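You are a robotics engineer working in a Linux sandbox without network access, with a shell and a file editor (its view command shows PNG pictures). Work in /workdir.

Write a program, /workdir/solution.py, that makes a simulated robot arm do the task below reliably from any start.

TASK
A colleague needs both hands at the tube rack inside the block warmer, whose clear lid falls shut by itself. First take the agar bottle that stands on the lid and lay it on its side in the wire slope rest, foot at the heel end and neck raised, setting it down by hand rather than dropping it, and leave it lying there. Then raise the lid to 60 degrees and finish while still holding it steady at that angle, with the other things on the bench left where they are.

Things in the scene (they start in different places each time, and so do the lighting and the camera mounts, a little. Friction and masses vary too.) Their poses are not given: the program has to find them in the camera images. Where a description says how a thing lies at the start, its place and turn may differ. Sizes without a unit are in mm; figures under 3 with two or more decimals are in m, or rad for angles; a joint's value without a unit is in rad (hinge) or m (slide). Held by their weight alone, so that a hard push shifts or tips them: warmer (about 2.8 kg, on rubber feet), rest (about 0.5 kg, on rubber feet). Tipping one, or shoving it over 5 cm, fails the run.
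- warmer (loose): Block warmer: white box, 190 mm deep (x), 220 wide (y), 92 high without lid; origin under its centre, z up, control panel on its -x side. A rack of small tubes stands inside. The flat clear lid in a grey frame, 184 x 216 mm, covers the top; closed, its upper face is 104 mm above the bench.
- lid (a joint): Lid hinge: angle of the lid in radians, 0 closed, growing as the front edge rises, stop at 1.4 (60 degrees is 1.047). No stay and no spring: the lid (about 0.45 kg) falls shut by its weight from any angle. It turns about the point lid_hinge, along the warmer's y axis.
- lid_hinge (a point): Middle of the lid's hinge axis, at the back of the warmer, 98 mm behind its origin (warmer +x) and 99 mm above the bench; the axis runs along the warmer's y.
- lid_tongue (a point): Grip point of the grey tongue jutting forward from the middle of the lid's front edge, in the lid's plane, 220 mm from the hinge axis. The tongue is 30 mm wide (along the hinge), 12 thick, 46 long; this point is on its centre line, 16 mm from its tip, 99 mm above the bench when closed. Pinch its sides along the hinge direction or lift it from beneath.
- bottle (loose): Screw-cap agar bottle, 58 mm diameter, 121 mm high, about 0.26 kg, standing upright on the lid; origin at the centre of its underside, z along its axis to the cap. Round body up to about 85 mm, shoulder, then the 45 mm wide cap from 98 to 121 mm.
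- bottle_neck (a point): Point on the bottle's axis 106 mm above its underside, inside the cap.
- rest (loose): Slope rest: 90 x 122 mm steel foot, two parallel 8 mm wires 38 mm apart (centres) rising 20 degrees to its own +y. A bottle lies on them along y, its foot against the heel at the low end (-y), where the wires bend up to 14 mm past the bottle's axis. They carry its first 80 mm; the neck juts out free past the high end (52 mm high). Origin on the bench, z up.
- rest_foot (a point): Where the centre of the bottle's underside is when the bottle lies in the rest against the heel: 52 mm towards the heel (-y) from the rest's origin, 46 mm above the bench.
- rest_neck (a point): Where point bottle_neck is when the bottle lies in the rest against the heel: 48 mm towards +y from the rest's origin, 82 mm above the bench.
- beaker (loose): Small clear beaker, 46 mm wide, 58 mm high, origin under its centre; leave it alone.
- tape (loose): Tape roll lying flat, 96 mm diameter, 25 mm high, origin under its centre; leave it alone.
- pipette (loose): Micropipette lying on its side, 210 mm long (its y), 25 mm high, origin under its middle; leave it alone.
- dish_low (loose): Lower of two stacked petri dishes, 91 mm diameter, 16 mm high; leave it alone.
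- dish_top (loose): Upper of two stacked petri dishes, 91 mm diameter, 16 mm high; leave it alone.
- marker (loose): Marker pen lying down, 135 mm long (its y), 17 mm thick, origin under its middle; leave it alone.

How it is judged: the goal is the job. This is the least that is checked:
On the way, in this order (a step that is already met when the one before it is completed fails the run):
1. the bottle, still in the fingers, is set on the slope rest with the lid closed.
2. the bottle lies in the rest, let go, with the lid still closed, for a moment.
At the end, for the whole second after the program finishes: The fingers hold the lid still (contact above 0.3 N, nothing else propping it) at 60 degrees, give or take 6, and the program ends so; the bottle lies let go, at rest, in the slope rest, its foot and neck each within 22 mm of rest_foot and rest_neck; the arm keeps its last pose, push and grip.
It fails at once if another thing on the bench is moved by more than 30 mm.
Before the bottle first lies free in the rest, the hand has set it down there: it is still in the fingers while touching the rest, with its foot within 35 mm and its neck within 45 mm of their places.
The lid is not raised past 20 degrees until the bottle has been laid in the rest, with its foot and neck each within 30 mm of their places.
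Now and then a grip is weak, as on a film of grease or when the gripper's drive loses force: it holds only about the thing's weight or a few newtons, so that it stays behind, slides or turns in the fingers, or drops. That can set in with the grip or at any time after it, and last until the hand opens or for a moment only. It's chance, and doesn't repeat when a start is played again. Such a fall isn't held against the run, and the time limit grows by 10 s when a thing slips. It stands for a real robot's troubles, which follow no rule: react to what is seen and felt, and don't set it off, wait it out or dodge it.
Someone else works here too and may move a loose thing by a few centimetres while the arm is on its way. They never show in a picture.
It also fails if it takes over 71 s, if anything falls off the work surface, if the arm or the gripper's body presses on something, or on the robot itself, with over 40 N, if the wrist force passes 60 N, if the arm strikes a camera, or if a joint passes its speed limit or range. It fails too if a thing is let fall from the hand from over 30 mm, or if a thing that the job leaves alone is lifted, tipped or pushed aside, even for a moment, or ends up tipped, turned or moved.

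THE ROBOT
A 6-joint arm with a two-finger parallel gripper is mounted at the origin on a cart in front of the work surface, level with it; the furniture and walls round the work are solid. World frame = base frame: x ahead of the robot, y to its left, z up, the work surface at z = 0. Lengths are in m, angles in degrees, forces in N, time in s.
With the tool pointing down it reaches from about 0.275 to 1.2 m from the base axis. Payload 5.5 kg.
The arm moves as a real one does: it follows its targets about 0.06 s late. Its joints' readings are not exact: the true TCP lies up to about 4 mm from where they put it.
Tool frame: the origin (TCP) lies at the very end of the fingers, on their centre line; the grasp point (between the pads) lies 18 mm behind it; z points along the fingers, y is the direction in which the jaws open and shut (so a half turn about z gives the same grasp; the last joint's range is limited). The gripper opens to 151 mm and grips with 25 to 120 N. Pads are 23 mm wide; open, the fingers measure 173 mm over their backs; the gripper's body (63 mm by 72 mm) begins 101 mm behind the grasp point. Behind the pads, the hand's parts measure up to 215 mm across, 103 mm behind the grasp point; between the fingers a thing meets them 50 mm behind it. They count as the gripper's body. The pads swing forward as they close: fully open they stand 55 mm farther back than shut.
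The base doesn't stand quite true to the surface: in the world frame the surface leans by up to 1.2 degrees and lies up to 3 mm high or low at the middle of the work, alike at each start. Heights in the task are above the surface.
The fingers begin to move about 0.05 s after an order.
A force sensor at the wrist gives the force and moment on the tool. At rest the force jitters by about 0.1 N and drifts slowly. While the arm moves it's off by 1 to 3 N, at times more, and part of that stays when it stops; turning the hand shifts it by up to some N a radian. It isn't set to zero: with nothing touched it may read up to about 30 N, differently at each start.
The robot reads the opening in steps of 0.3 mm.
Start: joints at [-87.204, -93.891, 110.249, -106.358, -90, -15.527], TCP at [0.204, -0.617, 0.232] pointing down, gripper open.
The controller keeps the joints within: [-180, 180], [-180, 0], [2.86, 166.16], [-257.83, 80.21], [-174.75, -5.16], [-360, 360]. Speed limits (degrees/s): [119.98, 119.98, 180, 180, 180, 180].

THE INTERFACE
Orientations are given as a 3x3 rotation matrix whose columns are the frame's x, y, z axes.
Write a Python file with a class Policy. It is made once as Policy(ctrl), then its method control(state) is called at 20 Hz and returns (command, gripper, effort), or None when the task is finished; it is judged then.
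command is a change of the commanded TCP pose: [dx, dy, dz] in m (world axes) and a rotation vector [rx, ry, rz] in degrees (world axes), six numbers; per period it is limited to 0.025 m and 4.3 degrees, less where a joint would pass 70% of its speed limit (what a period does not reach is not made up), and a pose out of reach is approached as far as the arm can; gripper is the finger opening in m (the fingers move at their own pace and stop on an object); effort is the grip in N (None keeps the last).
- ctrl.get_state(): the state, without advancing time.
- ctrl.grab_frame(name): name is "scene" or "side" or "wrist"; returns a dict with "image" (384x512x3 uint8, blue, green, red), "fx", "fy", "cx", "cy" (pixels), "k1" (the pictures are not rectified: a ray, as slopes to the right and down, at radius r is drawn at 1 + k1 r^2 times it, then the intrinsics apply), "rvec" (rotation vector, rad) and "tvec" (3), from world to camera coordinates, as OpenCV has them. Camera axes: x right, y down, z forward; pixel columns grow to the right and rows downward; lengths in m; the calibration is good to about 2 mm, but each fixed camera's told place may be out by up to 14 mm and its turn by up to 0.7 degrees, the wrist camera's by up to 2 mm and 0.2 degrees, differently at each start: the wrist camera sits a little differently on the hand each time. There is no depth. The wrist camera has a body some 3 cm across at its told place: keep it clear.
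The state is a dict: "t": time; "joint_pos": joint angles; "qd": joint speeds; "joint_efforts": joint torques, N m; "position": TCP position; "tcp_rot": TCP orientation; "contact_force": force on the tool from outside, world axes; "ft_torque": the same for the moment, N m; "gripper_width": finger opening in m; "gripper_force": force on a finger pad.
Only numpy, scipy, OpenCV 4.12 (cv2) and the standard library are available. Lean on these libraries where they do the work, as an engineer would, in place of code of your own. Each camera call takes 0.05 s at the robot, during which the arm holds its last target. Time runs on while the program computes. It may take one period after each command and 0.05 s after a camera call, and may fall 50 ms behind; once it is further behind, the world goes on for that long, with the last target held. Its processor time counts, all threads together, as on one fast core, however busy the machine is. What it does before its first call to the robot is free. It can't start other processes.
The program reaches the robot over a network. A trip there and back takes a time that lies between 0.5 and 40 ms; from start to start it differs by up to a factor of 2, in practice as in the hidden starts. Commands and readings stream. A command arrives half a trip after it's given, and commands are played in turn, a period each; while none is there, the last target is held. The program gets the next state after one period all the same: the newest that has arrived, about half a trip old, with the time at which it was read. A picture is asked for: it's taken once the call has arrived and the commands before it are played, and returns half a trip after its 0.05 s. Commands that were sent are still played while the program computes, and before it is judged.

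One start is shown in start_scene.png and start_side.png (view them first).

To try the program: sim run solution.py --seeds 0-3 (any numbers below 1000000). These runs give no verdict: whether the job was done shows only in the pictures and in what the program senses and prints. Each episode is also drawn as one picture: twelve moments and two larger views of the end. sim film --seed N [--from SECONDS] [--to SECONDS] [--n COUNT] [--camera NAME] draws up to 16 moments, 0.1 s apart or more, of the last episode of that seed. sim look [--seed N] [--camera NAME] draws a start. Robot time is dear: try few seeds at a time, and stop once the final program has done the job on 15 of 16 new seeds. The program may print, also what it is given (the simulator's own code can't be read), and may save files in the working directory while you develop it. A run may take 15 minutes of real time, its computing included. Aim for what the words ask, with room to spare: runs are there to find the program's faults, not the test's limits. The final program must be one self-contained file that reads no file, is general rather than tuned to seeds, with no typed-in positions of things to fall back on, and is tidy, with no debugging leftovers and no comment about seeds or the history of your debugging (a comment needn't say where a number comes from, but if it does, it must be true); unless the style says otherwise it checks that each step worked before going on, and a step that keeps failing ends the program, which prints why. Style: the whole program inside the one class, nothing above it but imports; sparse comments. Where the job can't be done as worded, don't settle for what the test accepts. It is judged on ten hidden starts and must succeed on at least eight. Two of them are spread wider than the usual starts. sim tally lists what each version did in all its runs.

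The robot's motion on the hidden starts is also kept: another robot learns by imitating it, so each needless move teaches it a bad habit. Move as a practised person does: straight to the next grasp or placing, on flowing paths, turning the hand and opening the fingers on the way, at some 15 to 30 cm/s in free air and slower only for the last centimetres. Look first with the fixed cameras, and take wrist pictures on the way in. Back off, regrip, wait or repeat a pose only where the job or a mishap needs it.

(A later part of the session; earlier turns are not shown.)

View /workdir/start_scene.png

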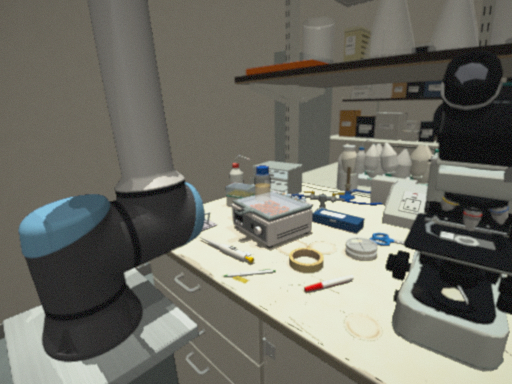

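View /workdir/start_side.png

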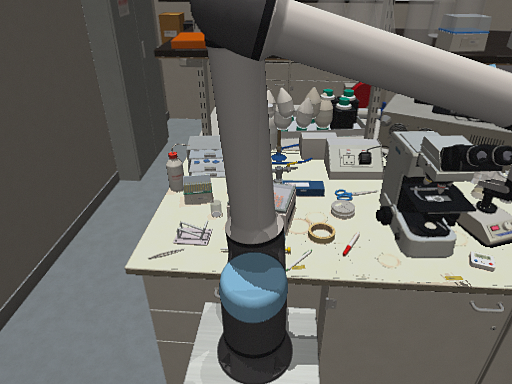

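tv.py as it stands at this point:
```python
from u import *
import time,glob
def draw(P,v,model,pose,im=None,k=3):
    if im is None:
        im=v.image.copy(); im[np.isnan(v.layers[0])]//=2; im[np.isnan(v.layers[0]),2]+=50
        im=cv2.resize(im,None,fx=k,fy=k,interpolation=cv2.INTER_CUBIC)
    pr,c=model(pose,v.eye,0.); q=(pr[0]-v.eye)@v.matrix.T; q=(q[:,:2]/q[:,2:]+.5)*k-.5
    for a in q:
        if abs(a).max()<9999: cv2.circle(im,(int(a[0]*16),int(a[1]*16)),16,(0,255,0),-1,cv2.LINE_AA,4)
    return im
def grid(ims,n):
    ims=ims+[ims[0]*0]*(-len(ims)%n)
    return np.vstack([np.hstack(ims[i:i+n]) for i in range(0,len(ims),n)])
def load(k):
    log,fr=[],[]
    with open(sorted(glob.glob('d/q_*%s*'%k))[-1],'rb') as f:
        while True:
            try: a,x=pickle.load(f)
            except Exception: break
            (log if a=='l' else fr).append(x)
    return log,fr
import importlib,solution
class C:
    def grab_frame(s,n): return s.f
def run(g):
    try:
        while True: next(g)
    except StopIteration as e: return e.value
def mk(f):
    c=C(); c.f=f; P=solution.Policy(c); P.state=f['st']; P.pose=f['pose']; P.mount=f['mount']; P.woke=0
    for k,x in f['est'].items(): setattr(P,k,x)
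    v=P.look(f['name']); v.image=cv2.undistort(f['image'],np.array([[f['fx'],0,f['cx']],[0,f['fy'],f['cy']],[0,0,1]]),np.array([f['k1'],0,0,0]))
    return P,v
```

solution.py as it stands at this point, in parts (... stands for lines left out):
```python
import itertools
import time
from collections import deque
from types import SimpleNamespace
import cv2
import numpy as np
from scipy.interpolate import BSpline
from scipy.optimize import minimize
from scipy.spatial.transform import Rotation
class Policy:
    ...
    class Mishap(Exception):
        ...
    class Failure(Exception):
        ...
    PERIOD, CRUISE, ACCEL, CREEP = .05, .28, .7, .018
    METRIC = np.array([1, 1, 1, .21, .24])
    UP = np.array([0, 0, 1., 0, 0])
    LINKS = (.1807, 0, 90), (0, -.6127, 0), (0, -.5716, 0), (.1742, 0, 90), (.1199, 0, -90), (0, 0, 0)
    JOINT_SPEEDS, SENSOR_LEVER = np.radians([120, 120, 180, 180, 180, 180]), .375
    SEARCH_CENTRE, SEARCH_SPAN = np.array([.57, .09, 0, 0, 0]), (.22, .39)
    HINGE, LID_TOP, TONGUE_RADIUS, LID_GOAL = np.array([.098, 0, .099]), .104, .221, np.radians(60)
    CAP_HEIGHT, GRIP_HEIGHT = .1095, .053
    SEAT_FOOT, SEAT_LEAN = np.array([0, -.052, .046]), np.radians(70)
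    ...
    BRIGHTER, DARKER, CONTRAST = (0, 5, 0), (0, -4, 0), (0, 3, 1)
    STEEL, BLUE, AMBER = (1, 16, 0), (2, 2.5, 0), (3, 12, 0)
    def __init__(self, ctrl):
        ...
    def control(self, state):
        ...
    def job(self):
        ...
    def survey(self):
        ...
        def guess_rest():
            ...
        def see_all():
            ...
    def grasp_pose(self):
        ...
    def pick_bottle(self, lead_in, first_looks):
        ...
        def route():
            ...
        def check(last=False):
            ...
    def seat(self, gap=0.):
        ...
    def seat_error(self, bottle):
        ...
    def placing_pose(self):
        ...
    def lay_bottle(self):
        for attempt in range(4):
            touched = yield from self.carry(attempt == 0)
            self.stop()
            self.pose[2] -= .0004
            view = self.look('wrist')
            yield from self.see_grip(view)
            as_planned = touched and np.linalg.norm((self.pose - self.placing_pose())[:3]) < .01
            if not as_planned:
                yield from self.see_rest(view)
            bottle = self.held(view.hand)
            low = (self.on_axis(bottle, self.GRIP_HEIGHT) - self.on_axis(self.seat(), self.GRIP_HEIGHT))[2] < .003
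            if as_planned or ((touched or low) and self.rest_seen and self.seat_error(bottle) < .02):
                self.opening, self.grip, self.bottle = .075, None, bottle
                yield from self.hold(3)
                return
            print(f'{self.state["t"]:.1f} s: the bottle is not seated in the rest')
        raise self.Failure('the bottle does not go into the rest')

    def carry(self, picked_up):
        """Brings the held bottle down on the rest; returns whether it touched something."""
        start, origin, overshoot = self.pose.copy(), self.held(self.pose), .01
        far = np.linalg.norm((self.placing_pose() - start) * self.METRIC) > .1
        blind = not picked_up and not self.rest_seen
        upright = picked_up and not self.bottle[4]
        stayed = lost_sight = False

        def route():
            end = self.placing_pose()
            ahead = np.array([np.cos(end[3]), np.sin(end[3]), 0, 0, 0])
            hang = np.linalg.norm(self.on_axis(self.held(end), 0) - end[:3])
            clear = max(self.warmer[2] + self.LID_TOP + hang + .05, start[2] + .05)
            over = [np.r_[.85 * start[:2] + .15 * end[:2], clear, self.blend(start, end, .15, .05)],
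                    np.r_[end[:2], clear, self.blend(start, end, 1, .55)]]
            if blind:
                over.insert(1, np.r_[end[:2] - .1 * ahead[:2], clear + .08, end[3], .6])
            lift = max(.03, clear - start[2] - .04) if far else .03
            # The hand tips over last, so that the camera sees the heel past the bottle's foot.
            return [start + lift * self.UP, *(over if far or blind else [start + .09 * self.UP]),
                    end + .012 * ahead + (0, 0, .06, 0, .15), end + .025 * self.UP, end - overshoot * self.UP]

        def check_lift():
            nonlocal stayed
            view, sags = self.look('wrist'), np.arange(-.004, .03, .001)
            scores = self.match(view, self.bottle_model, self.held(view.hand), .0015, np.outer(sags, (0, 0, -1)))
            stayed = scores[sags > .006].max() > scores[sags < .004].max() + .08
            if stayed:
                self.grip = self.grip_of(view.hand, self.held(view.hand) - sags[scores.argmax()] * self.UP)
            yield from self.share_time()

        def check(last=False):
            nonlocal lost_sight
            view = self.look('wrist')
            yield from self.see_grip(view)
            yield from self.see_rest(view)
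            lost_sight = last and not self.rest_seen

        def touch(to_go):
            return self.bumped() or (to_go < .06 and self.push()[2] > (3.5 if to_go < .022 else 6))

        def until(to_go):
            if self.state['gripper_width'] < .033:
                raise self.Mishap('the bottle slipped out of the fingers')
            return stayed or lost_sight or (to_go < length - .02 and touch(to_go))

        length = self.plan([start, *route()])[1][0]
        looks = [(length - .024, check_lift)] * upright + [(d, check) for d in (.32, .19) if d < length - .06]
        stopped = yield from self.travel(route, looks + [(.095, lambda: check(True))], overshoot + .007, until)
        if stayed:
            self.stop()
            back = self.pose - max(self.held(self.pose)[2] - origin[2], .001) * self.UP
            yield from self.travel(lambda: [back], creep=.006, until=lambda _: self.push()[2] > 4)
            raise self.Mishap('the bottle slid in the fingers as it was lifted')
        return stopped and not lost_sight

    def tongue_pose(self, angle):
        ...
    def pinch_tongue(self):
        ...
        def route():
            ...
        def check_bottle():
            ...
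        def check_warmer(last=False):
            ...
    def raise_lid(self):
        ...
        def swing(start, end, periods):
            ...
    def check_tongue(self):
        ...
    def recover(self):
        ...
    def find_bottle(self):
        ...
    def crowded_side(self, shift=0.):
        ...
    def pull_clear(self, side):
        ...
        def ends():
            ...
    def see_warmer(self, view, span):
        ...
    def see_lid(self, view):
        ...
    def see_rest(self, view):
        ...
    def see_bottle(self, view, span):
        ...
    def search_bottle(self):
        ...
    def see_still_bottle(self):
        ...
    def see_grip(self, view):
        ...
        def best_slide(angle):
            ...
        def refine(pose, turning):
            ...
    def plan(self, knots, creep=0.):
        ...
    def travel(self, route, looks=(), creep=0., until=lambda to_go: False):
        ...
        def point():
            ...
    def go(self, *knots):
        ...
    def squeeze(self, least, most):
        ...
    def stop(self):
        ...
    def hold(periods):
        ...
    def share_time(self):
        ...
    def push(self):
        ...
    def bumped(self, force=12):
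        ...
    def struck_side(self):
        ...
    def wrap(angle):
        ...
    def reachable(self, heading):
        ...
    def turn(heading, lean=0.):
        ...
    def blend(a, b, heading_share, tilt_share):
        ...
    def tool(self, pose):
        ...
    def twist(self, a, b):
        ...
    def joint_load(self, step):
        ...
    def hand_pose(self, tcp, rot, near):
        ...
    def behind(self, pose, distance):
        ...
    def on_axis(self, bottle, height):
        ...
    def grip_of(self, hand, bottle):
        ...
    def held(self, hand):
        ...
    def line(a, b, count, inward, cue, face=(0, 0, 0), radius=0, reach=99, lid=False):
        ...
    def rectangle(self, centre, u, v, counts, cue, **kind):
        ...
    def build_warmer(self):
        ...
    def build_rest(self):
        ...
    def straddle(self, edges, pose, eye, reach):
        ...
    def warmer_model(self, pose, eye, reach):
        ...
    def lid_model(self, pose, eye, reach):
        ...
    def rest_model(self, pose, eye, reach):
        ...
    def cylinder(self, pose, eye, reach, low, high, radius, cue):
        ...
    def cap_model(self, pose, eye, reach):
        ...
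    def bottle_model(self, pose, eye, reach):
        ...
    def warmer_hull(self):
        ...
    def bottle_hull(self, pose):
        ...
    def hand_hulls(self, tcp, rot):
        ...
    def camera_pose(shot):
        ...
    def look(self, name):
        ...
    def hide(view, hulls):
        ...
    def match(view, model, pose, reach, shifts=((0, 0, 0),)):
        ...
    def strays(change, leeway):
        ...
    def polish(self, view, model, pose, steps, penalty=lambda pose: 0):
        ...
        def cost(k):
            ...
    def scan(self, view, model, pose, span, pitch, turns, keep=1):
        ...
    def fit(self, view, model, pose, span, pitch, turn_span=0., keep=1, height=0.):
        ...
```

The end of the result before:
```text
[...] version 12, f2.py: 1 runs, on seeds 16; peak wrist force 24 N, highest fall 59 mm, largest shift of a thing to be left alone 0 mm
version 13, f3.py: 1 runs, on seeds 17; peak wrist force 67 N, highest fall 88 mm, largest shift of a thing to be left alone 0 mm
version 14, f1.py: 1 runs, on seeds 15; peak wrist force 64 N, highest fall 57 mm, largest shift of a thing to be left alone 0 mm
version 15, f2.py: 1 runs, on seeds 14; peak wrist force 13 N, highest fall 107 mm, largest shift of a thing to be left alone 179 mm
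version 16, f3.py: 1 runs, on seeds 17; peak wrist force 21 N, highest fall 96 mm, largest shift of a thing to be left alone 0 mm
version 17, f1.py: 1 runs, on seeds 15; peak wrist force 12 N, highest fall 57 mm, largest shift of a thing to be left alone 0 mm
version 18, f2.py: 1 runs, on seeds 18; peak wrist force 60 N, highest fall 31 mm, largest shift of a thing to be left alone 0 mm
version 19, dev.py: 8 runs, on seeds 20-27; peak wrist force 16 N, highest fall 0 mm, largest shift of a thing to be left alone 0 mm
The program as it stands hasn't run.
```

```bash
cd /workdir && sed -n 260,580p solution.py; cat fault.py
```

```text
        def check_bottle():
            self.bottle = self.seat()
            self.laid = (yield from self.see_bottle(self.look('wrist'), .025)) and self.seat_error(self.bottle) < .016
            if not self.laid:
                raise self.Mishap('the bottle does not lie properly in the rest')

        def check_warmer(last=False):
            seen.append((yield from self.see_warmer(self.look('wrist'), .045)))
            self.opening = .07
            if last and not any(seen):
                raise self.Mishap('the warmer is not where it was seen')

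        length = self.plan([start, *route()])[1][0]
        looks = [(length - .075, check_bottle)] * at_rest + [(.17, check_warmer), (.065, lambda: check_warmer(True))]
        if (yield from self.travel(route, looks, until=lambda _: self.bumped())):
            raise self.Mishap('bumped into something on the way to the lid')
        if not (yield from self.squeeze(.024, .036)):
            raise self.Mishap('no firm hold of the tongue')

    def raise_lid(self):
        free, give = np.median(self.forces, axis=0), np.zeros(5)

        def swing(start, end, periods):
            for u in np.linspace(0, 1, periods + 1)[1:]:
                angle = start + (end - start) * u * u * (3 - 2 * u)
                # Yield to strain along the lid and along its hinge.
                axes = self.turn(self.warmer[3], angle)[:, :2]
                strain = (self.forces[-1] - free) @ axes
                give[:3] += axes @ np.clip(3e-5 * (strain - np.clip(strain, -9, 9)), -.0005, .0005)
                self.pose = self.tongue_pose(angle) + give
                yield
                self.check_tongue()
            yield from self.hold(3)

        hand, aim = 0, self.LID_GOAL
        for attempt in range(3):
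            yield from swing(hand, aim, 8 if attempt else 36)
            lid, score = yield from self.see_lid(self.look('wrist'))
            self.check_tongue()
            if score > .13 and abs(lid - self.LID_GOAL) < np.radians(2):
                return
            hand, aim = aim, aim + (self.LID_GOAL - lid) * (score > .13)
        yield from swing(hand, hand - self.LID_GOAL + .02, 36)
        raise self.Mishap('the lid was not seen to stay at its angle')

    def check_tongue(self):
        if self.state['gripper_width'] < .022:
            raise self.Mishap('the tongue slipped out of the fingers')

    def recover(self):
        """Opens the hand and gets ready to take the tongue or the bottle again."""
        self.stop()
        self.opening, self.grip = max(self.opening, .072), None
        yield from self.hold(6)
        self.stop()
        self.sent = self.pose.copy()
        if self.laid:
            if self.pose[2] < self.tongue_pose(0)[2] + .06:
                yield from self.go(self.behind(self.pose, .09))
            return
        seen = yield from self.see_bottle(self.look('wrist'), .03)
        offset = np.linalg.norm((self.grasp_pose() - self.pose) * self.METRIC)
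        if not seen or offset > .1:
            yield from self.find_bottle()
        elif self.bottle[4] or offset > .05:
            yield from self.go(self.behind(self.pose, .11))
        side, self.blocked = self.crowded_side() or self.blocked, 0
        if side and self.bottle[2] < .05:
            yield from self.pull_clear(side)

    def find_bottle(self):
        middle = (self.warmer + self.rest)[:2] / 2
        for spot in (self.pose[:2] + (0, -.08), middle + (-.05, -.14), middle + (-.05, .12), middle + (-.08, -.3)):
            self.opening = max(self.opening, .15 * (self.pose[2] > .17))
            yield from self.go(self.behind(self.pose, .08), np.r_[spot, .33, np.pi / 2, 0])
            if (yield from self.search_bottle()):
                self.opening = .1
                return
        raise self.Failure('the bottle is not to be found')

    def crowded_side(self, shift=0.):
        """The side of the fallen bottle, along the jaws, where the warmer or the rest leaves no room."""
        grasp = self.grasp_pose()
        across = self.tool(grasp)[1][:, 1]
        for thing, half, room in ((self.warmer, (.115, .125), .07), (self.rest, (.025, .07), .06)):
            for side in (-1, 1):
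                finger = grasp[:3] + np.outer(side * np.array([.035, room]) + shift, across)
                if (np.abs((finger - thing[:3]) @ self.turn(thing[3]))[:, :2] < half).all(1).any():
                    return side
        return 0

    def pull_clear(self, side):
        """Takes the fallen bottle by its two ends and puts it down away from the given side."""
        def ends():
            middle = self.on_axis(self.bottle, .0605) + (0, 0, .009)
            # Open this wide, the pads stand 28 mm short of the grasp point.
            return self.behind(np.r_[middle, self.reachable(self.bottle[3] + side * np.pi / 2), .2], -.028)

        self.opening = .14
        route = lambda: [self.behind(ends(), .19), self.behind(ends(), .07), ends()]
        looks = [(.13, lambda: self.see_bottle(self.look('wrist'), .04))]
        bumped = yield from self.travel(route, looks, .025, lambda to_go: self.bumped(5 if to_go < .035 else 12))
        self.stop()
        if not bumped and (yield from self.squeeze(.112, .13)):
            distance = next((d for d in np.arange(.028, .06, .004) if not self.crowded_side(-side * (d - .008))), .06)
            away = np.r_[-distance * self.turn(self.pose[3])[:, 0], 0, 0]
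            lifted, down = self.pose + .008 * self.UP, self.pose + away - .002 * self.UP
            yield from self.go(lifted)
            yield from self.hold(6)
            yield from self.travel(lambda: [lifted + away, down], creep=distance, until=lambda _: self.bumped(4))
            self.stop()
            self.bottle = self.bottle + away
        self.opening = .14
        yield from self.hold(5)
        yield from self.go(self.behind(self.pose, .19))
        if not (yield from self.see_still_bottle()):
            yield from self.find_bottle()
        if self.bottle[4] and self.crowded_side():
            raise self.Failure('the fallen bottle lies where the fingers have no room')

    # ---- Looking at things ----

    def see_warmer(self, view, span):
        pose, score = yield from self.fit(view, self.warmer_model, self.warmer, span, .009, .2, height=.004)
        if score > .22:
            self.warmer = pose
        return score > .22

    def see_lid(self, view):
        trials = [np.r_[self.warmer[:4], angle] for angle in np.radians(np.arange(48, 69, .5))]
        best = max(trials, key=lambda pose: self.match(view, self.lid_model, pose, .002)[0])
        yield from self.share_time()
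        pose, score = self.polish(view, self.lid_model, best, [(0, 0, 0, 0, .008)])
        return pose[4], score

    def see_rest(self, view):
        self.hide(view, [self.warmer_hull(), self.bottle_hull(self.held(view.hand) if self.grip is not None else self.bottle)])
        pose, score = yield from self.fit(view, self.rest_model, self.rest, .05, .008, .25, 2, .002)
        if score < .25 and not self.rest_seen:
            other = yield from self.fit(view, self.rest_model, self.SEARCH_CENTRE, self.SEARCH_SPAN, .012, .8, 6)
            if other[1] > score + .05:
                pose, score = other
        if score > .2:
            self.rest, self.rest_seen = pose, self.rest_seen or score > .25

    def see_bottle(self, view, span):
        pose, score = yield from self.fit(view, self.bottle_model, self.bottle, span, .006, .3 * (self.bottle[4] > 0), 2, .002)
        if score > .25:
            self.bottle = pose
        return score > .25

    def search_bottle(self):
        """Looks for the bottle standing or lying on the bench, the lid or the rest."""
        bench, flat = self.SEARCH_CENTRE, np.array([0, 0, .029, 0, np.pi / 2])
        lid = np.r_[self.warmer[:3], 0, 0] + self.LID_TOP * self.UP
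        cases = [(lid + self.CAP_HEIGHT * self.UP, .12), (lid + flat, .16), (self.seat(), .11),
                 (bench + self.CAP_HEIGHT * self.UP, (.3, .39)), (bench + flat, (.3, .39))]
        view, found = self.look('wrist'), []
        for pose, span in cases:
            found.append((yield from self.fit(view, self.bottle_model, pose, span, .012, np.pi * (pose[4] > 0), 4, .004)))
        self.bottle, score = max(found, key=lambda f: f[1])
        return score > .32 and (yield from self.see_still_bottle())

    def see_still_bottle(self):
        for _ in range(10):
            before = self.bottle
            if not (yield from self.see_bottle(self.look('wrist'), .08)):
                return False
            if np.linalg.norm((self.bottle - before)[:2]) < .003:
                return True
            yield from self.hold(5)
        return False

    def see_grip(self, view):
        """Measures how the bottle has slid or turned between the pads."""
        yield from self.share_time()
        guess, frame = self.held(view.hand), self.turn(view.hand[3])
        slides = np.stack(np.meshgrid(np.arange(-5, 6) * .004, [0], np.arange(-24, 12) * .0025), -1).reshape(-1, 3)

        def best_slide(angle):
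            cap = view.hand[:3] + frame @ self.turn(0, angle) @ frame.T @ (guess - view.hand)[:3]
            pose = np.r_[cap, guess[3], guess[4] + angle]
            shifts = slides @ self.turn(*pose[3:]).T
            scores = self.match(view, self.bottle_model, pose, .002, shifts) - np.linalg.norm(slides, axis=1)
            return pose + np.r_[shifts[scores.argmax()], 0, 0], scores.max()

        def refine(pose, turning):
            out, across, along = self.turn(*pose[3:]).T
            steps = [np.r_[d, 0, 0] for d in (.001 * along, .002 * out, .001 * across)] + [np.r_[.003 * out, 0, .05]] * turning
            return self.polish(view, self.bottle_model, pose, steps, lambda p: self.strays((p - pose)[:3], .004))

        straight, straight_score = best_slide(0)
        turned, turned_score = max((best_slide(k * .13) for k in range(-6, 7) if k), key=lambda t: t[1])
        yield from self.share_time()
        pose, score = refine(straight, False)
        if turned_score > straight_score + .04:
            yield from self.share_time()
            turned, turned_score = refine(turned, True)
            if turned_score > score + .07:
                pose, score = turned, turned_score
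        if score > .18:
            self.grip = self.grip_of(view.hand, pose)

    # ---- Moving ----

    def plan(self, knots, creep=0.):
        """A rounded path by the knots, with the distance left and the speed limit at each point."""
        degree = min(2, len(knots) - 1)
        breaks = np.r_[[0] * degree, np.linspace(0, 1, len(knots) - degree + 1), [1] * degree]
        path = BSpline(breaks, np.array(knots), degree)(np.linspace(0, 1, 300))
        moves = np.diff(path, axis=0) * self.METRIC
        lengths = np.linalg.norm(moves, axis=1) + 1e-9
        left = np.r_[np.cumsum(lengths[::-1])[::-1], 0]
        bend = np.linalg.norm(np.diff(moves / lengths[:, None], axis=0), axis=1) / lengths[1:]
        limit = np.minimum(self.CRUISE, np.r_[1, np.sqrt(1.5 * self.ACCEL / (bend + 1e-6)), self.CREEP])
        if creep:
            limit = np.minimum(limit, self.CREEP + 4 * np.maximum(left - creep, 0))
        braking = 1.4 * self.ACCEL * left
        return path, left, np.sqrt(np.minimum.accumulate((limit ** 2 - braking)[::-1])[::-1] + braking)

    def travel(self, route, looks=(), creep=0., until=lambda to_go: False):
        """Follows route(), re-aiming after each (distance left, look); returns whether until() ended it."""
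        start, looks = self.pose.copy(), list(looks)
        path, left, limit = self.plan([start, *route()], creep)
        index = np.arange(len(path))
        at, speed, drift, drift_rate, looking = 0., 0., np.zeros(5), np.zeros(5), None

        def point():
            return np.array([np.interp(at, index, column) for column in path.T])

        while at < index[-1] or looking or np.linalg.norm(drift * self.METRIC) > .0005:
            if not looking and looks and np.interp(at, index, left) <= looks[0][0]:
                looking = looks.pop(0)[1]()
            if looking:
                if next(looking, 'done') == 'done':
                    looking = None
                path, left, limit = self.plan([start, *route()], creep)
                drift = self.pose - point()
            to_go = np.interp(at, index, left)
            lined_up = np.clip(1.3 - 3 * np.linalg.norm(drift * self.METRIC) / (to_go + .004), 0, 1)
            speed = min(speed + self.ACCEL * self.PERIOD, np.interp(speed * self.PERIOD / 2 - to_go, -left, limit),
                        max(self.CRUISE * lined_up, .6 * speed))
            at = np.interp(speed * self.PERIOD - to_go, -left, index)
            drift_rate = .4 * drift_rate - .15 * drift
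            drift_rate /= max(1, np.linalg.norm(drift_rate * self.METRIC) / .007)
            drift = drift + drift_rate
            self.pose = point() + drift
            yield
            if until(to_go):
                return True
        return False

    def go(self, *knots):
        yield from self.travel(lambda: knots)

    def squeeze(self, least, most):
        """Closes the fingers; returns whether they press on something of that width."""
        self.opening, width = 0., np.inf
        for count in range(25):
            yield
            last, width = width, self.state['gripper_width']
            if count > 2 and last - width < .001:
                break
        return least < width < most

    def stop(self):
        self.pose = self.hand_pose(self.state['position'], self.state['tcp_rot'], self.pose[3])

    @staticmethod
    def hold(periods):
        yield from [None] * periods

    def share_time(self):
        """Lets the arm have its next command when this period's computing time is spent."""
        if time.process_time() - self.woke > .03:
            yield

    def push(self):
        return self.forces[-1] - np.median(self.forces, axis=0)

    def bumped(self, force=12):
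        return np.linalg.norm(self.push()) > force

    def struck_side(self):
        """Which finger has come down on something, by the moment about the fingertips."""
        rot = self.tool(self.pose)[1]
        moment = self.moments[-1] - np.median(self.moments, axis=0) - np.cross(self.SENSOR_LEVER * rot[:, 2], self.push())
        return -np.sign(moment @ rot[:, 0])

    # ---- Geometry ----

    @staticmethod
    def wrap(angle):
        return (angle + np.pi) % (2 * np.pi) - np.pi

    def reachable(self, heading):
        return np.pi / 2 + self.wrap(heading - np.pi / 2)

    @staticmethod
    def turn(heading, lean=0.):
        c, s, cl, sl = np.cos(heading), np.sin(heading), np.cos(lean), np.sin(lean)
        return np.array([[c * cl, -s, c * sl], [s * cl, c, s * sl], [-sl, 0, cl]])

    @staticmethod
    def blend(a, b, heading_share, tilt_share):
        return a[3:] + (b - a)[3:] * (heading_share, tilt_share)

    def tool(self, pose):
        rot = self.turn(pose[3], np.pi - pose[4])
        return pose[:3] + .018 * rot[:, 2], rot

    def twist(self, a, b):
        (p0, r0), (p1, r1) = self.tool(a), self.tool(b)
        return np.r_[p1 - p0, Rotation.from_matrix(r1 @ r0.T).as_rotvec()]

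    def joint_load(self, step):
        """The largest share of a joint's speed limit that one period's step asks for."""
        rot, origin, columns = self.turn(np.pi), np.zeros(3), []
        for angle, (offset, length, skew) in zip(np.radians(self.state['joint_pos']), self.LINKS):
            columns.append(np.r_[np.cross(rot[:, 2], self.state['position'] - origin), rot[:, 2]])
            rot = rot @ self.turn(angle)

_P2 = Policy
class Policy(_P2):
    _n = 0; _done = False
    def control(s, st):
        r = super().control(st)
        if r is None or s._done: return r
        phase = 'bottle' if s.grip is not None else 'lid' if s.laid and s.opening == 0 and (s._n or st['gripper_force'] > 5) else None
        if phase == PHASE: s._n += 1
        elif s._n: s._done = True
        if phase == PHASE and START <= s._n < START + LEN:
            if s._n == START: s._w = st['gripper_width']; s._say('FAULT')
            return r[0], s._w + GAP, r[2]
        return r
```

```bash
cd /workdir && cp solution.py p3.py && cat > t1.py <<'E'
from tv import *
np.set_printoptions(precision=3,suppress=True)
log,fr=load('63116')
ims=[]
for i,f in enumerate(fr):
    if f['name']!='wrist' or f['st']['t']<6: continue
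    P,v=mk(f)
    print(i,f['st']['t'],P.pose,P.warmer)
    ims.append(v.image)
    if P.pose[2]<.3: continue
    bench, flat = P.SEARCH_CENTRE, np.array([0, 0, .029, 0, np.pi / 2])
    lid = np.r_[P.warmer[:3], 0, 0] + P.LID_TOP * P.UP
    cases = [(lid + P.CAP_HEIGHT * P.UP, .16), (lid + flat, .16), (P.seat(), .11),(bench + P.CAP_HEIGHT * P.UP, (.3, .39)), (bench + flat, (.3, .39))]
    for pose,span in cases:
        for m in (P.bottle_model,P.cap_model):
            r=run(P.fit(v,m,pose,span,.012,np.pi*(pose[4]>0),4,.004)); print('   ',m.__name__,r[0],'%.2f'%r[1], 'cap %.2f'%P.match(v,P.cap_model,r[0],.001)[0])
cv2.imwrite('a.png',grid(ims,3))
E
python3 t1.py
```

View /workdir/a.png

```text
7 6.1583 [0.53  0.251 0.213 1.118 0.544] [0.544 0.093 0.006 0.034 0.   ]
8 6.5667 [0.53  0.254 0.213 1.121 0.54 ] [0.544 0.093 0.006 0.034 0.   ]
9 7.9333 [0.53  0.174 0.33  1.571 0.   ] [0.544 0.093 0.006 0.034 0.   ]
    bottle_model [0.52  0.143 0.216 0.    0.   ] 0.40 cap 0.61
    cap_model [0.521 0.143 0.215 0.    0.   ] 0.66 cap 0.62
    bottle_model [0.716 0.05  0.136 2.614 1.571] 0.36 cap 0.27
    cap_model [0.519 0.148 0.142 2.056 1.571] 0.34 cap 0.26
    bottle_model [0.659 0.405 0.083 1.877 1.222] 0.34 cap 0.01
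    cap_model [0.508 0.279 0.084 2.802 1.222] 0.27 cap 0.20
    bottle_model [0.881 0.032 0.109 0.    0.   ] 0.30 cap 0.00
    cap_model [0.729 0.105 0.113 0.    0.   ] 0.40 cap 0.31
    bottle_model [0.758 0.036 0.026 2.827 1.571] 0.40 cap 0.33
    cap_model [ 0.756  0.177  0.031 -1.485  1.571] 0.48 cap 0.38
10 9.0917 [0.53  0.174 0.33  1.571 0.   ] [0.544 0.093 0.006 0.034 0.   ]
    bottle_model [0.52  0.144 0.215 0.    0.   ] 0.41 cap 0.59
    cap_model [0.521 0.143 0.214 0.    0.   ] 0.66 cap 0.62
    bottle_model [0.716 0.05  0.137 2.613 1.571] 0.36 cap 0.27
    cap_model [ 0.72   0.105  0.129 -1.356  1.571] 0.36 cap 0.30
    bottle_model [0.508 0.278 0.086 2.672 1.222] 0.15 cap 0.16
    cap_model [0.507 0.279 0.083 2.805 1.222] 0.27 cap 0.20
    bottle_model [0.881 0.032 0.108 0.    0.   ] 0.30 cap 0.00
    cap_model [0.733 0.104 0.109 0.    0.   ] 0.38 cap 0.33
    bottle_model [0.757 0.036 0.027 2.827 1.571] 0.40 cap 0.32
    cap_model [ 0.756  0.177  0.031 -1.464  1.571] 0.49 cap 0.39
11 9.45 [0.53  0.174 0.33  1.571 0.   ] [0.544 0.093 0.006 0.034 0.   ]
    bottle_model [0.52  0.144 0.215 0.    0.   ] 0.41 cap 0.59
    cap_model [0.521 0.143 0.215 0.    0.   ] 0.66 cap 0.62
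    bottle_model [0.716 0.05  0.136 2.612 1.571] 0.36 cap 0.27
    cap_model [ 0.72   0.106  0.13  -1.356  1.571] 0.36 cap 0.29
    bottle_model [0.507 0.279 0.084 2.665 1.222] 0.16 cap 0.16
    cap_model [0.508 0.279 0.083 2.807 1.222] 0.27 cap 0.19
    bottle_model [0.879 0.033 0.108 0.    0.   ] 0.30 cap 0.00
    cap_model [0.729 0.105 0.112 0.    0.   ] 0.40 cap 0.31
    bottle_model [0.758 0.036 0.027 2.822 1.571] 0.40 cap 0.32
    cap_model [ 0.756  0.177  0.031 -1.461  1.571] 0.49 cap 0.39
12 11.2667 [ 0.787  0.033  0.177  2.672 -0.254] [0.544 0.093 0.006 0.034 0.   ]
13 12.125 [ 0.815  0.033  0.093  3.142 -0.262] [0.544 0.093 0.006 0.034 0.   ]
```

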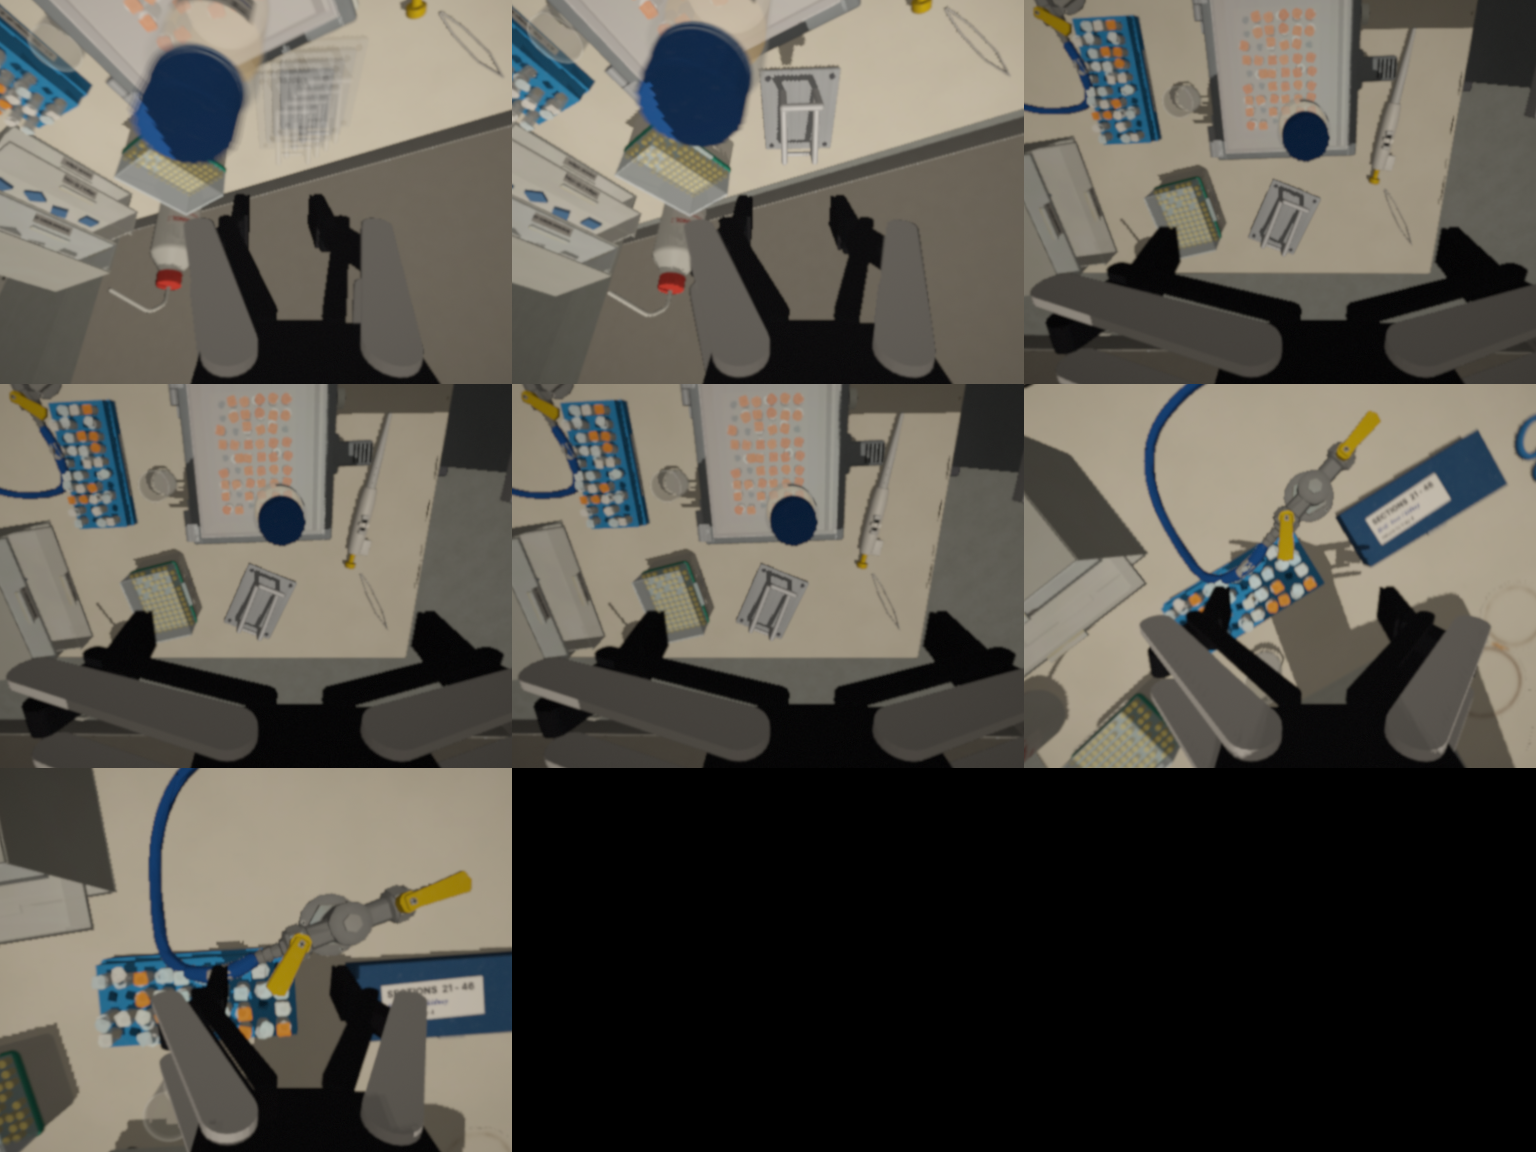

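```bash
cd /workdir && cat > t2.py <<'E'
from tv import *
np.set_printoptions(precision=3,suppress=True)
for fn in sorted(glob.glob('d/q_*')):
    try: log,fr=load(fn[4:-4])
    except Exception: continue
    done=False
    for i,f in enumerate(fr):
        if f['name']!='wrist' or f['pose'] is None or len(f['pose'])!=5 or abs(f['pose'][2]-.33)>.002 or abs(f['pose'][4])>.01 or abs(f['pose'][3]-1.571)>.01 or f['st']['t']<5: continue
        if done: continue
        done=True
        try: P,v=mk(f)
        except Exception as e: print(e); continue
        print(fn,i,f['st']['t'],P.pose)
        bench, flat = np.r_[P.pose[:2],0,0,0], np.array([0, 0, .029, 0, np.pi / 2])
        lid = np.r_[P.warmer[:3], 0, 0] + P.LID_TOP * P.UP
        cases = [(lid + P.CAP_HEIGHT * P.UP, .12), (lid + flat, .16), (P.seat(), .11),(bench + P.CAP_HEIGHT * P.UP, .22), (bench + flat, .22)]
        for pose,span in cases:
            r=run(P.fit(v,P.bottle_model,pose,span,.012,np.pi*(pose[4]>0),4,.004)); print('   ',r[0],'%.2f'%r[1], 'cap %.2f'%P.match(v,P.cap_model,r[0],.001)[0])
E
python3 t2.py
```

```text
d/q_19590_24530.pkl 9 8.3833 [0.566 0.181 0.33  1.571 0.   ]
    [ 0.407 -0.284  0.217  0.     0.   ] -0.00 cap 0.00
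    [ 0.704 -0.019  0.136 -2.763  1.571] 0.23 cap 0.00
    [0.642 0.254 0.084 4.004 1.222] 0.22 cap 0.03
    [0.786 0.083 0.11  0.    0.   ] 0.30 cap 0.27
    [0.721 0.085 0.027 1.192 1.571] 0.44 cap 0.34
d/q_19821_21217.pkl 9 8.6833 [0.524 0.207 0.33  1.571 0.   ]
    [0.586 0.116 0.216 0.    0.   ] 0.23 cap 0.11
    [ 0.488  0.246  0.135 -2.855  1.571] 0.21 cap 0.15
    [0.543 0.362 0.079 1.891 1.222] 0.38 cap 0.25
    [0.663 0.105 0.109 0.    0.   ] 0.18 cap 0.03
    [0.545 0.383 0.028 1.833 1.571] 0.51 cap 0.38
d/q_20056_31243.pkl 9 8.575 [0.451 0.118 0.33  1.571 0.   ]
    [0.653 0.071 0.218 0.    0.   ] 0.23 cap 0.29
    [ 0.614  0.069  0.135 -0.007  1.571] 0.28 cap 0.26
    [0.552 0.147 0.084 1.617 1.222] 0.13 cap -0.00
    [0.569 0.076 0.11  0.    0.   ] 0.16 cap 0.02
    [ 0.654  0.074  0.025 -0.018  1.571] 0.54 cap 0.54
d/q_20236_64888.pkl 9 8.2833 [0.524 0.207 0.33  1.571 0.   ]
    [0.586 0.116 0.216 0.    0.   ] 0.24 cap 0.12
    [ 0.488  0.245  0.136 -2.922  1.571] 0.21 cap 0.12
    [0.543 0.36  0.081 1.887 1.222] 0.37 cap 0.25
    [0.64  0.073 0.109 0.    0.   ] 0.16 cap 0.10
    [0.545 0.383 0.028 1.832 1.571] 0.52 cap 0.38
d/q_20340_45570.pkl 9 8.2333 [0.563 0.089 0.33  1.571 0.   ]
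    [ 0.575 -0.079  0.217  0.     0.   ] 0.11 cap 0.00
    [ 0.719 -0.054  0.137 -0.137  1.571] 0.21 cap 0.26
    [0.643 0.375 0.083 2.182 1.222] 0.26 cap 0.00
    [0.728 0.093 0.112 0.    0.   ] 0.28 cap 0.38
    [0.678 0.109 0.026 1.148 1.571] 0.54 cap 0.44
d/q_20425_50707.pkl 9 8.125 [0.45  0.119 0.33  1.571 0.   ]
    [0.653 0.072 0.217 0.    0.   ] 0.23 cap 0.31
    [0.616 0.071 0.133 0.029 1.571] 0.29 cap 0.27
    [0.529 0.147 0.085 2.089 1.222] 0.15 cap 0.00
    [0.619 0.074 0.108 0.    0.   ] 0.20 cap 0.23
    [ 0.658  0.077  0.024 -0.11   1.571] 0.51 cap 0.55
d/q_20903_12974.pkl 9 8.2833 [0.524 0.207 0.33  1.571 0.   ]
    [0.586 0.116 0.216 0.    0.   ] 0.24 cap 0.12
    [ 0.488  0.245  0.136 -2.922  1.571] 0.21 cap 0.12
    [0.543 0.36  0.081 1.887 1.222] 0.37 cap 0.25
    [0.64  0.073 0.109 0.    0.   ] 0.16 cap 0.10
    [0.545 0.383 0.028 1.832 1.571] 0.52 cap 0.38
d/q_20993_63116.pkl 9 7.9333 [0.53  0.174 0.33  1.571 0.   ]
    [0.577 0.1   0.22  0.    0.   ] 0.19 cap 0.10
    [0.716 0.05  0.136 2.614 1.571] 0.36 cap 0.27
    [0.659 0.405 0.083 1.877 1.222] 0.34 cap 0.01
    [0.518 0.152 0.112 0.    0.   ] 0.25 cap 0.29
    [0.512 0.206 0.024 1.636 1.571] 0.34 cap 0.18
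```

```bash
cd /workdir && grep -B1 'seat err' o1.txt | head -40; grep touch o1.txt
```

```text
    9.94 bottle_model  [0.4668 0.4249 0.0853 1.2453 1.2217] 0.62
    9.94    -> [0.4668 0.4249 0.0853 1.2453 1.2217] seat err 0.0021
--
    9.21 bottle_model  [0.5564 0.3739 0.0837 1.5237 1.2217] 0.64
    9.21    -> [0.5564 0.3739 0.0837 1.5237 1.2217] seat err 0.0021
--
    9.05 bottle_model  [0.5273 0.3917 0.0837 1.5274 1.2217] 0.58
    9.05    -> [0.5273 0.3917 0.0837 1.5274 1.2217] seat err 0.0016
--
    9.30 bottle_model  [0.5816 0.3882 0.0856 1.2708 1.2217] 0.61
    9.30    -> [0.5816 0.3882 0.0856 1.2708 1.2217] seat err 0.0024
--
    9.28 bottle_model  [0.41   0.402  0.0847 2.0111 1.2217] 0.61
    9.28    -> [0.41   0.402  0.0847 2.0111 1.2217] seat err 0.0014
--
    8.93 bottle_model  [0.5695 0.191  0.0838 1.5309 1.2217] 0.65
    8.93    -> [0.5695 0.191  0.0838 1.5309 1.2217] seat err 0.0017
--
    9.27 bottle_model  [0.542  0.2796 0.0842 1.6144 1.2217] 0.54
    9.27    -> [0.542  0.2796 0.0842 1.6144 1.2217] seat err 0.0032
--
    9.21 bottle_model  [0.4352 0.4148 0.0846 1.7039 1.2217] 0.57
    9.21    -> [0.4352 0.4148 0.0846 1.7039 1.2217] seat err 0.0025
    9.09 touch True [-0.0001 -0.0001 -0.0073]
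    8.39 touch True [0.0002 0.0002 0.004 ]
    8.19 touch True [-0.      0.0001  0.0034]
    8.49 touch True [0.0001 0.0002 0.0047]
    8.46 touch True [-0.0001  0.0003  0.0055]
    8.10 touch True [-0.0001  0.0002  0.0035]
    8.45 touch True [0.0002 0.0002 0.004 ]
    8.39 touch True [-0.0002  0.0003  0.0056]
```

```bash
cd /workdir && cat > e1.py <<'E'
exec(open('ed.py').read())
rep("self.pose.copy(), self.held(self.pose), .01\n","self.pose.copy(), self.held(self.pose), .015\n")
rep("(to_go < .06 and self.push()[2] > (3.5 if to_go < .022 else 6))","(to_go < overshoot + .05 and self.push()[2] > (3.5 if to_go < overshoot + .012 else 6))")
rep("looks + [(.095, lambda: check(True))]","looks + [(.1, lambda: check(True))]")
rep("""            low = (self.on_axis(bottle, self.GRIP_HEIGHT) - self.on_axis(self.seat(), self.GRIP_HEIGHT))[2] < .003
            if as_planned or ((touched or low) and""","""            gap = (self.on_axis(bottle, self.GRIP_HEIGHT) - self.on_axis(self.seat(), self.GRIP_HEIGHT))[2]
            if as_planned or ((touched or -.005 < gap < .003) and""")
rep("self.crowded_side() or self.blocked, 0","self.crowded_side(self.bottle) or self.blocked, 0")
between("    def crowded_side(","        def ends():",'''    def crowded_side(self, bottle):
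        """The side of a fallen bottle, along the jaws, where the warmer or the rest leaves no room."""
        centre, across = self.on_axis(bottle, self.GRIP_HEIGHT), self.turn(bottle[3])[:, 1]
        for thing, half, room in ((self.warmer, (.115, .125), .07), (self.rest, (.025, .07), .06)):
            for side in (-1, 1):
                finger = centre + np.outer((.035, room), side * across)
                if (np.abs((finger - thing[:3]) @ self.turn(thing[3]))[:, :2] < half).all(1).any():
                    return side
        return 0

    def swing_clear(self, side):
        """Takes the fallen bottle by its two ends and swings its foot away from the given side."""
''')
between("        self.opening = .14\n        route","        self.opening = .14\n        yield from self.hold(5)",'''        def swung(pose, angle):
            pivot = self.on_axis(self.bottle, .135) - .006 * side * self.turn(self.bottle[3])[:, 1]
            arm = self.turn(side * angle) @ (pose[:3] - self.on_axis(self.bottle, .135))
            return np.r_[pivot + arm, pose[3] + side * angle, pose[4]]

        self.opening = .14
        looks = [(.13, lambda: self.see_bottle(self.look('wrist'), .04))]
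        bumped = yield from self.travel(lambda: [self.behind(ends(), d) for d in (.19, .07, 0)], looks, .025,
                                        lambda to_go: self.bumped(5 if to_go < .035 else 12))
        self.stop()
        if not bumped and (yield from self.squeeze(.112, .13)):
            angle = next((a for a in (.45, .6, .75) if not self.crowded_side(swung(self.bottle, a - .1))), .9)
            yield from self.go(self.pose + .008 * self.UP)
            yield from self.hold(6)
            arc = [swung(self.pose, share * angle) for share in (.3, .7, 1)]
            yield from self.travel(lambda: [*arc, arc[-1] - .01 * self.UP], creep=1, until=lambda _: self.bumped(4))
            self.stop()
            self.bottle = swung(self.bottle, side * (self.pose[3] - arc[-1][3]) + angle)
''')
rep("self.pull_clear(side)","self.swing_clear(side)")
rep("if self.bottle[4] and self.crowded_side():","if self.bottle[4] and self.crowded_side(self.bottle):")
between("    def see_bottle(","    def see_still_bottle(",'''    def see_bottle(self, view, span):
        lying = self.bottle[4] > 0
        pose, score = yield from self.fit(view, self.bottle_model, self.bottle, span, .006, .3 * lying, 2, .002)
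        seen = score > (.33 if lying else .25)
        if seen:
            self.bottle = pose
        return seen

    def search_bottle(self):
        """Looks for the bottle standing or lying on the lid, the rest or the bench below the hand."""
        bench, lid = np.r_[self.pose[:2], 0, 0, 0], np.r_[self.warmer[:3], 0, 0] + self.LID_TOP * self.UP
        standing, lying = self.CAP_HEIGHT * self.UP, np.array([0, 0, .029, 0, np.pi / 2])
        view, found = self.look('wrist'), []
        # From above, a standing bottle shows only its cap, which alone is easier to match.
        for pose, span in ((lid + standing, .13), (bench + standing, .23)):
            pose, score = yield from self.fit(view, self.cap_model, pose, span, .008, 0, 2, .004)
            found.append((pose, score - .13))
        for pose, span in ((lid + lying, .16), (self.seat(), .11), (bench + lying, .23)):
            found.append((yield from self.fit(view, self.bottle_model, pose, span, .012, np.pi, 4, .004)))
        self.bottle, score = max(found, key=lambda f: f[1])
        return score > .37 and (yield from self.see_still_bottle())

''')
done()
E
python3 e1.py && cat > t3.py <<'E'
from tv import *
np.set_printoptions(precision=3,suppress=True)
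for k in '24530 21217 31243 45570 50707 63116'.split():
    log,fr=load(k); P,v=mk(fr[9]); r=run(P.search_bottle()); print(k,r,P.bottle,P.crowded_side(P.bottle))
E
python3 t3.py; grep -n "blocked\|struck_side" solution.py
```

```text
24530 True [0.721 0.085 0.027 1.195 1.571] 0
21217 True [0.545 0.384 0.028 1.834 1.571] 1
31243 True [ 0.654  0.074  0.025 -0.021  1.571] -1
45570 True [0.678 0.109 0.026 1.149 1.571] 0
50707 True [ 0.659  0.077  0.023 -0.109  1.571] -1
63116 True [0.52  0.145 0.213 0.    0.   ] -1
49:        self.opening, self.effort, self.blocked = .125, 28., 0
148:            self.blocked = self.struck_side() * lying
326:        side, self.blocked = self.crowded_side(self.bottle) or self.blocked, 0
550:    def struck_side(self):
```

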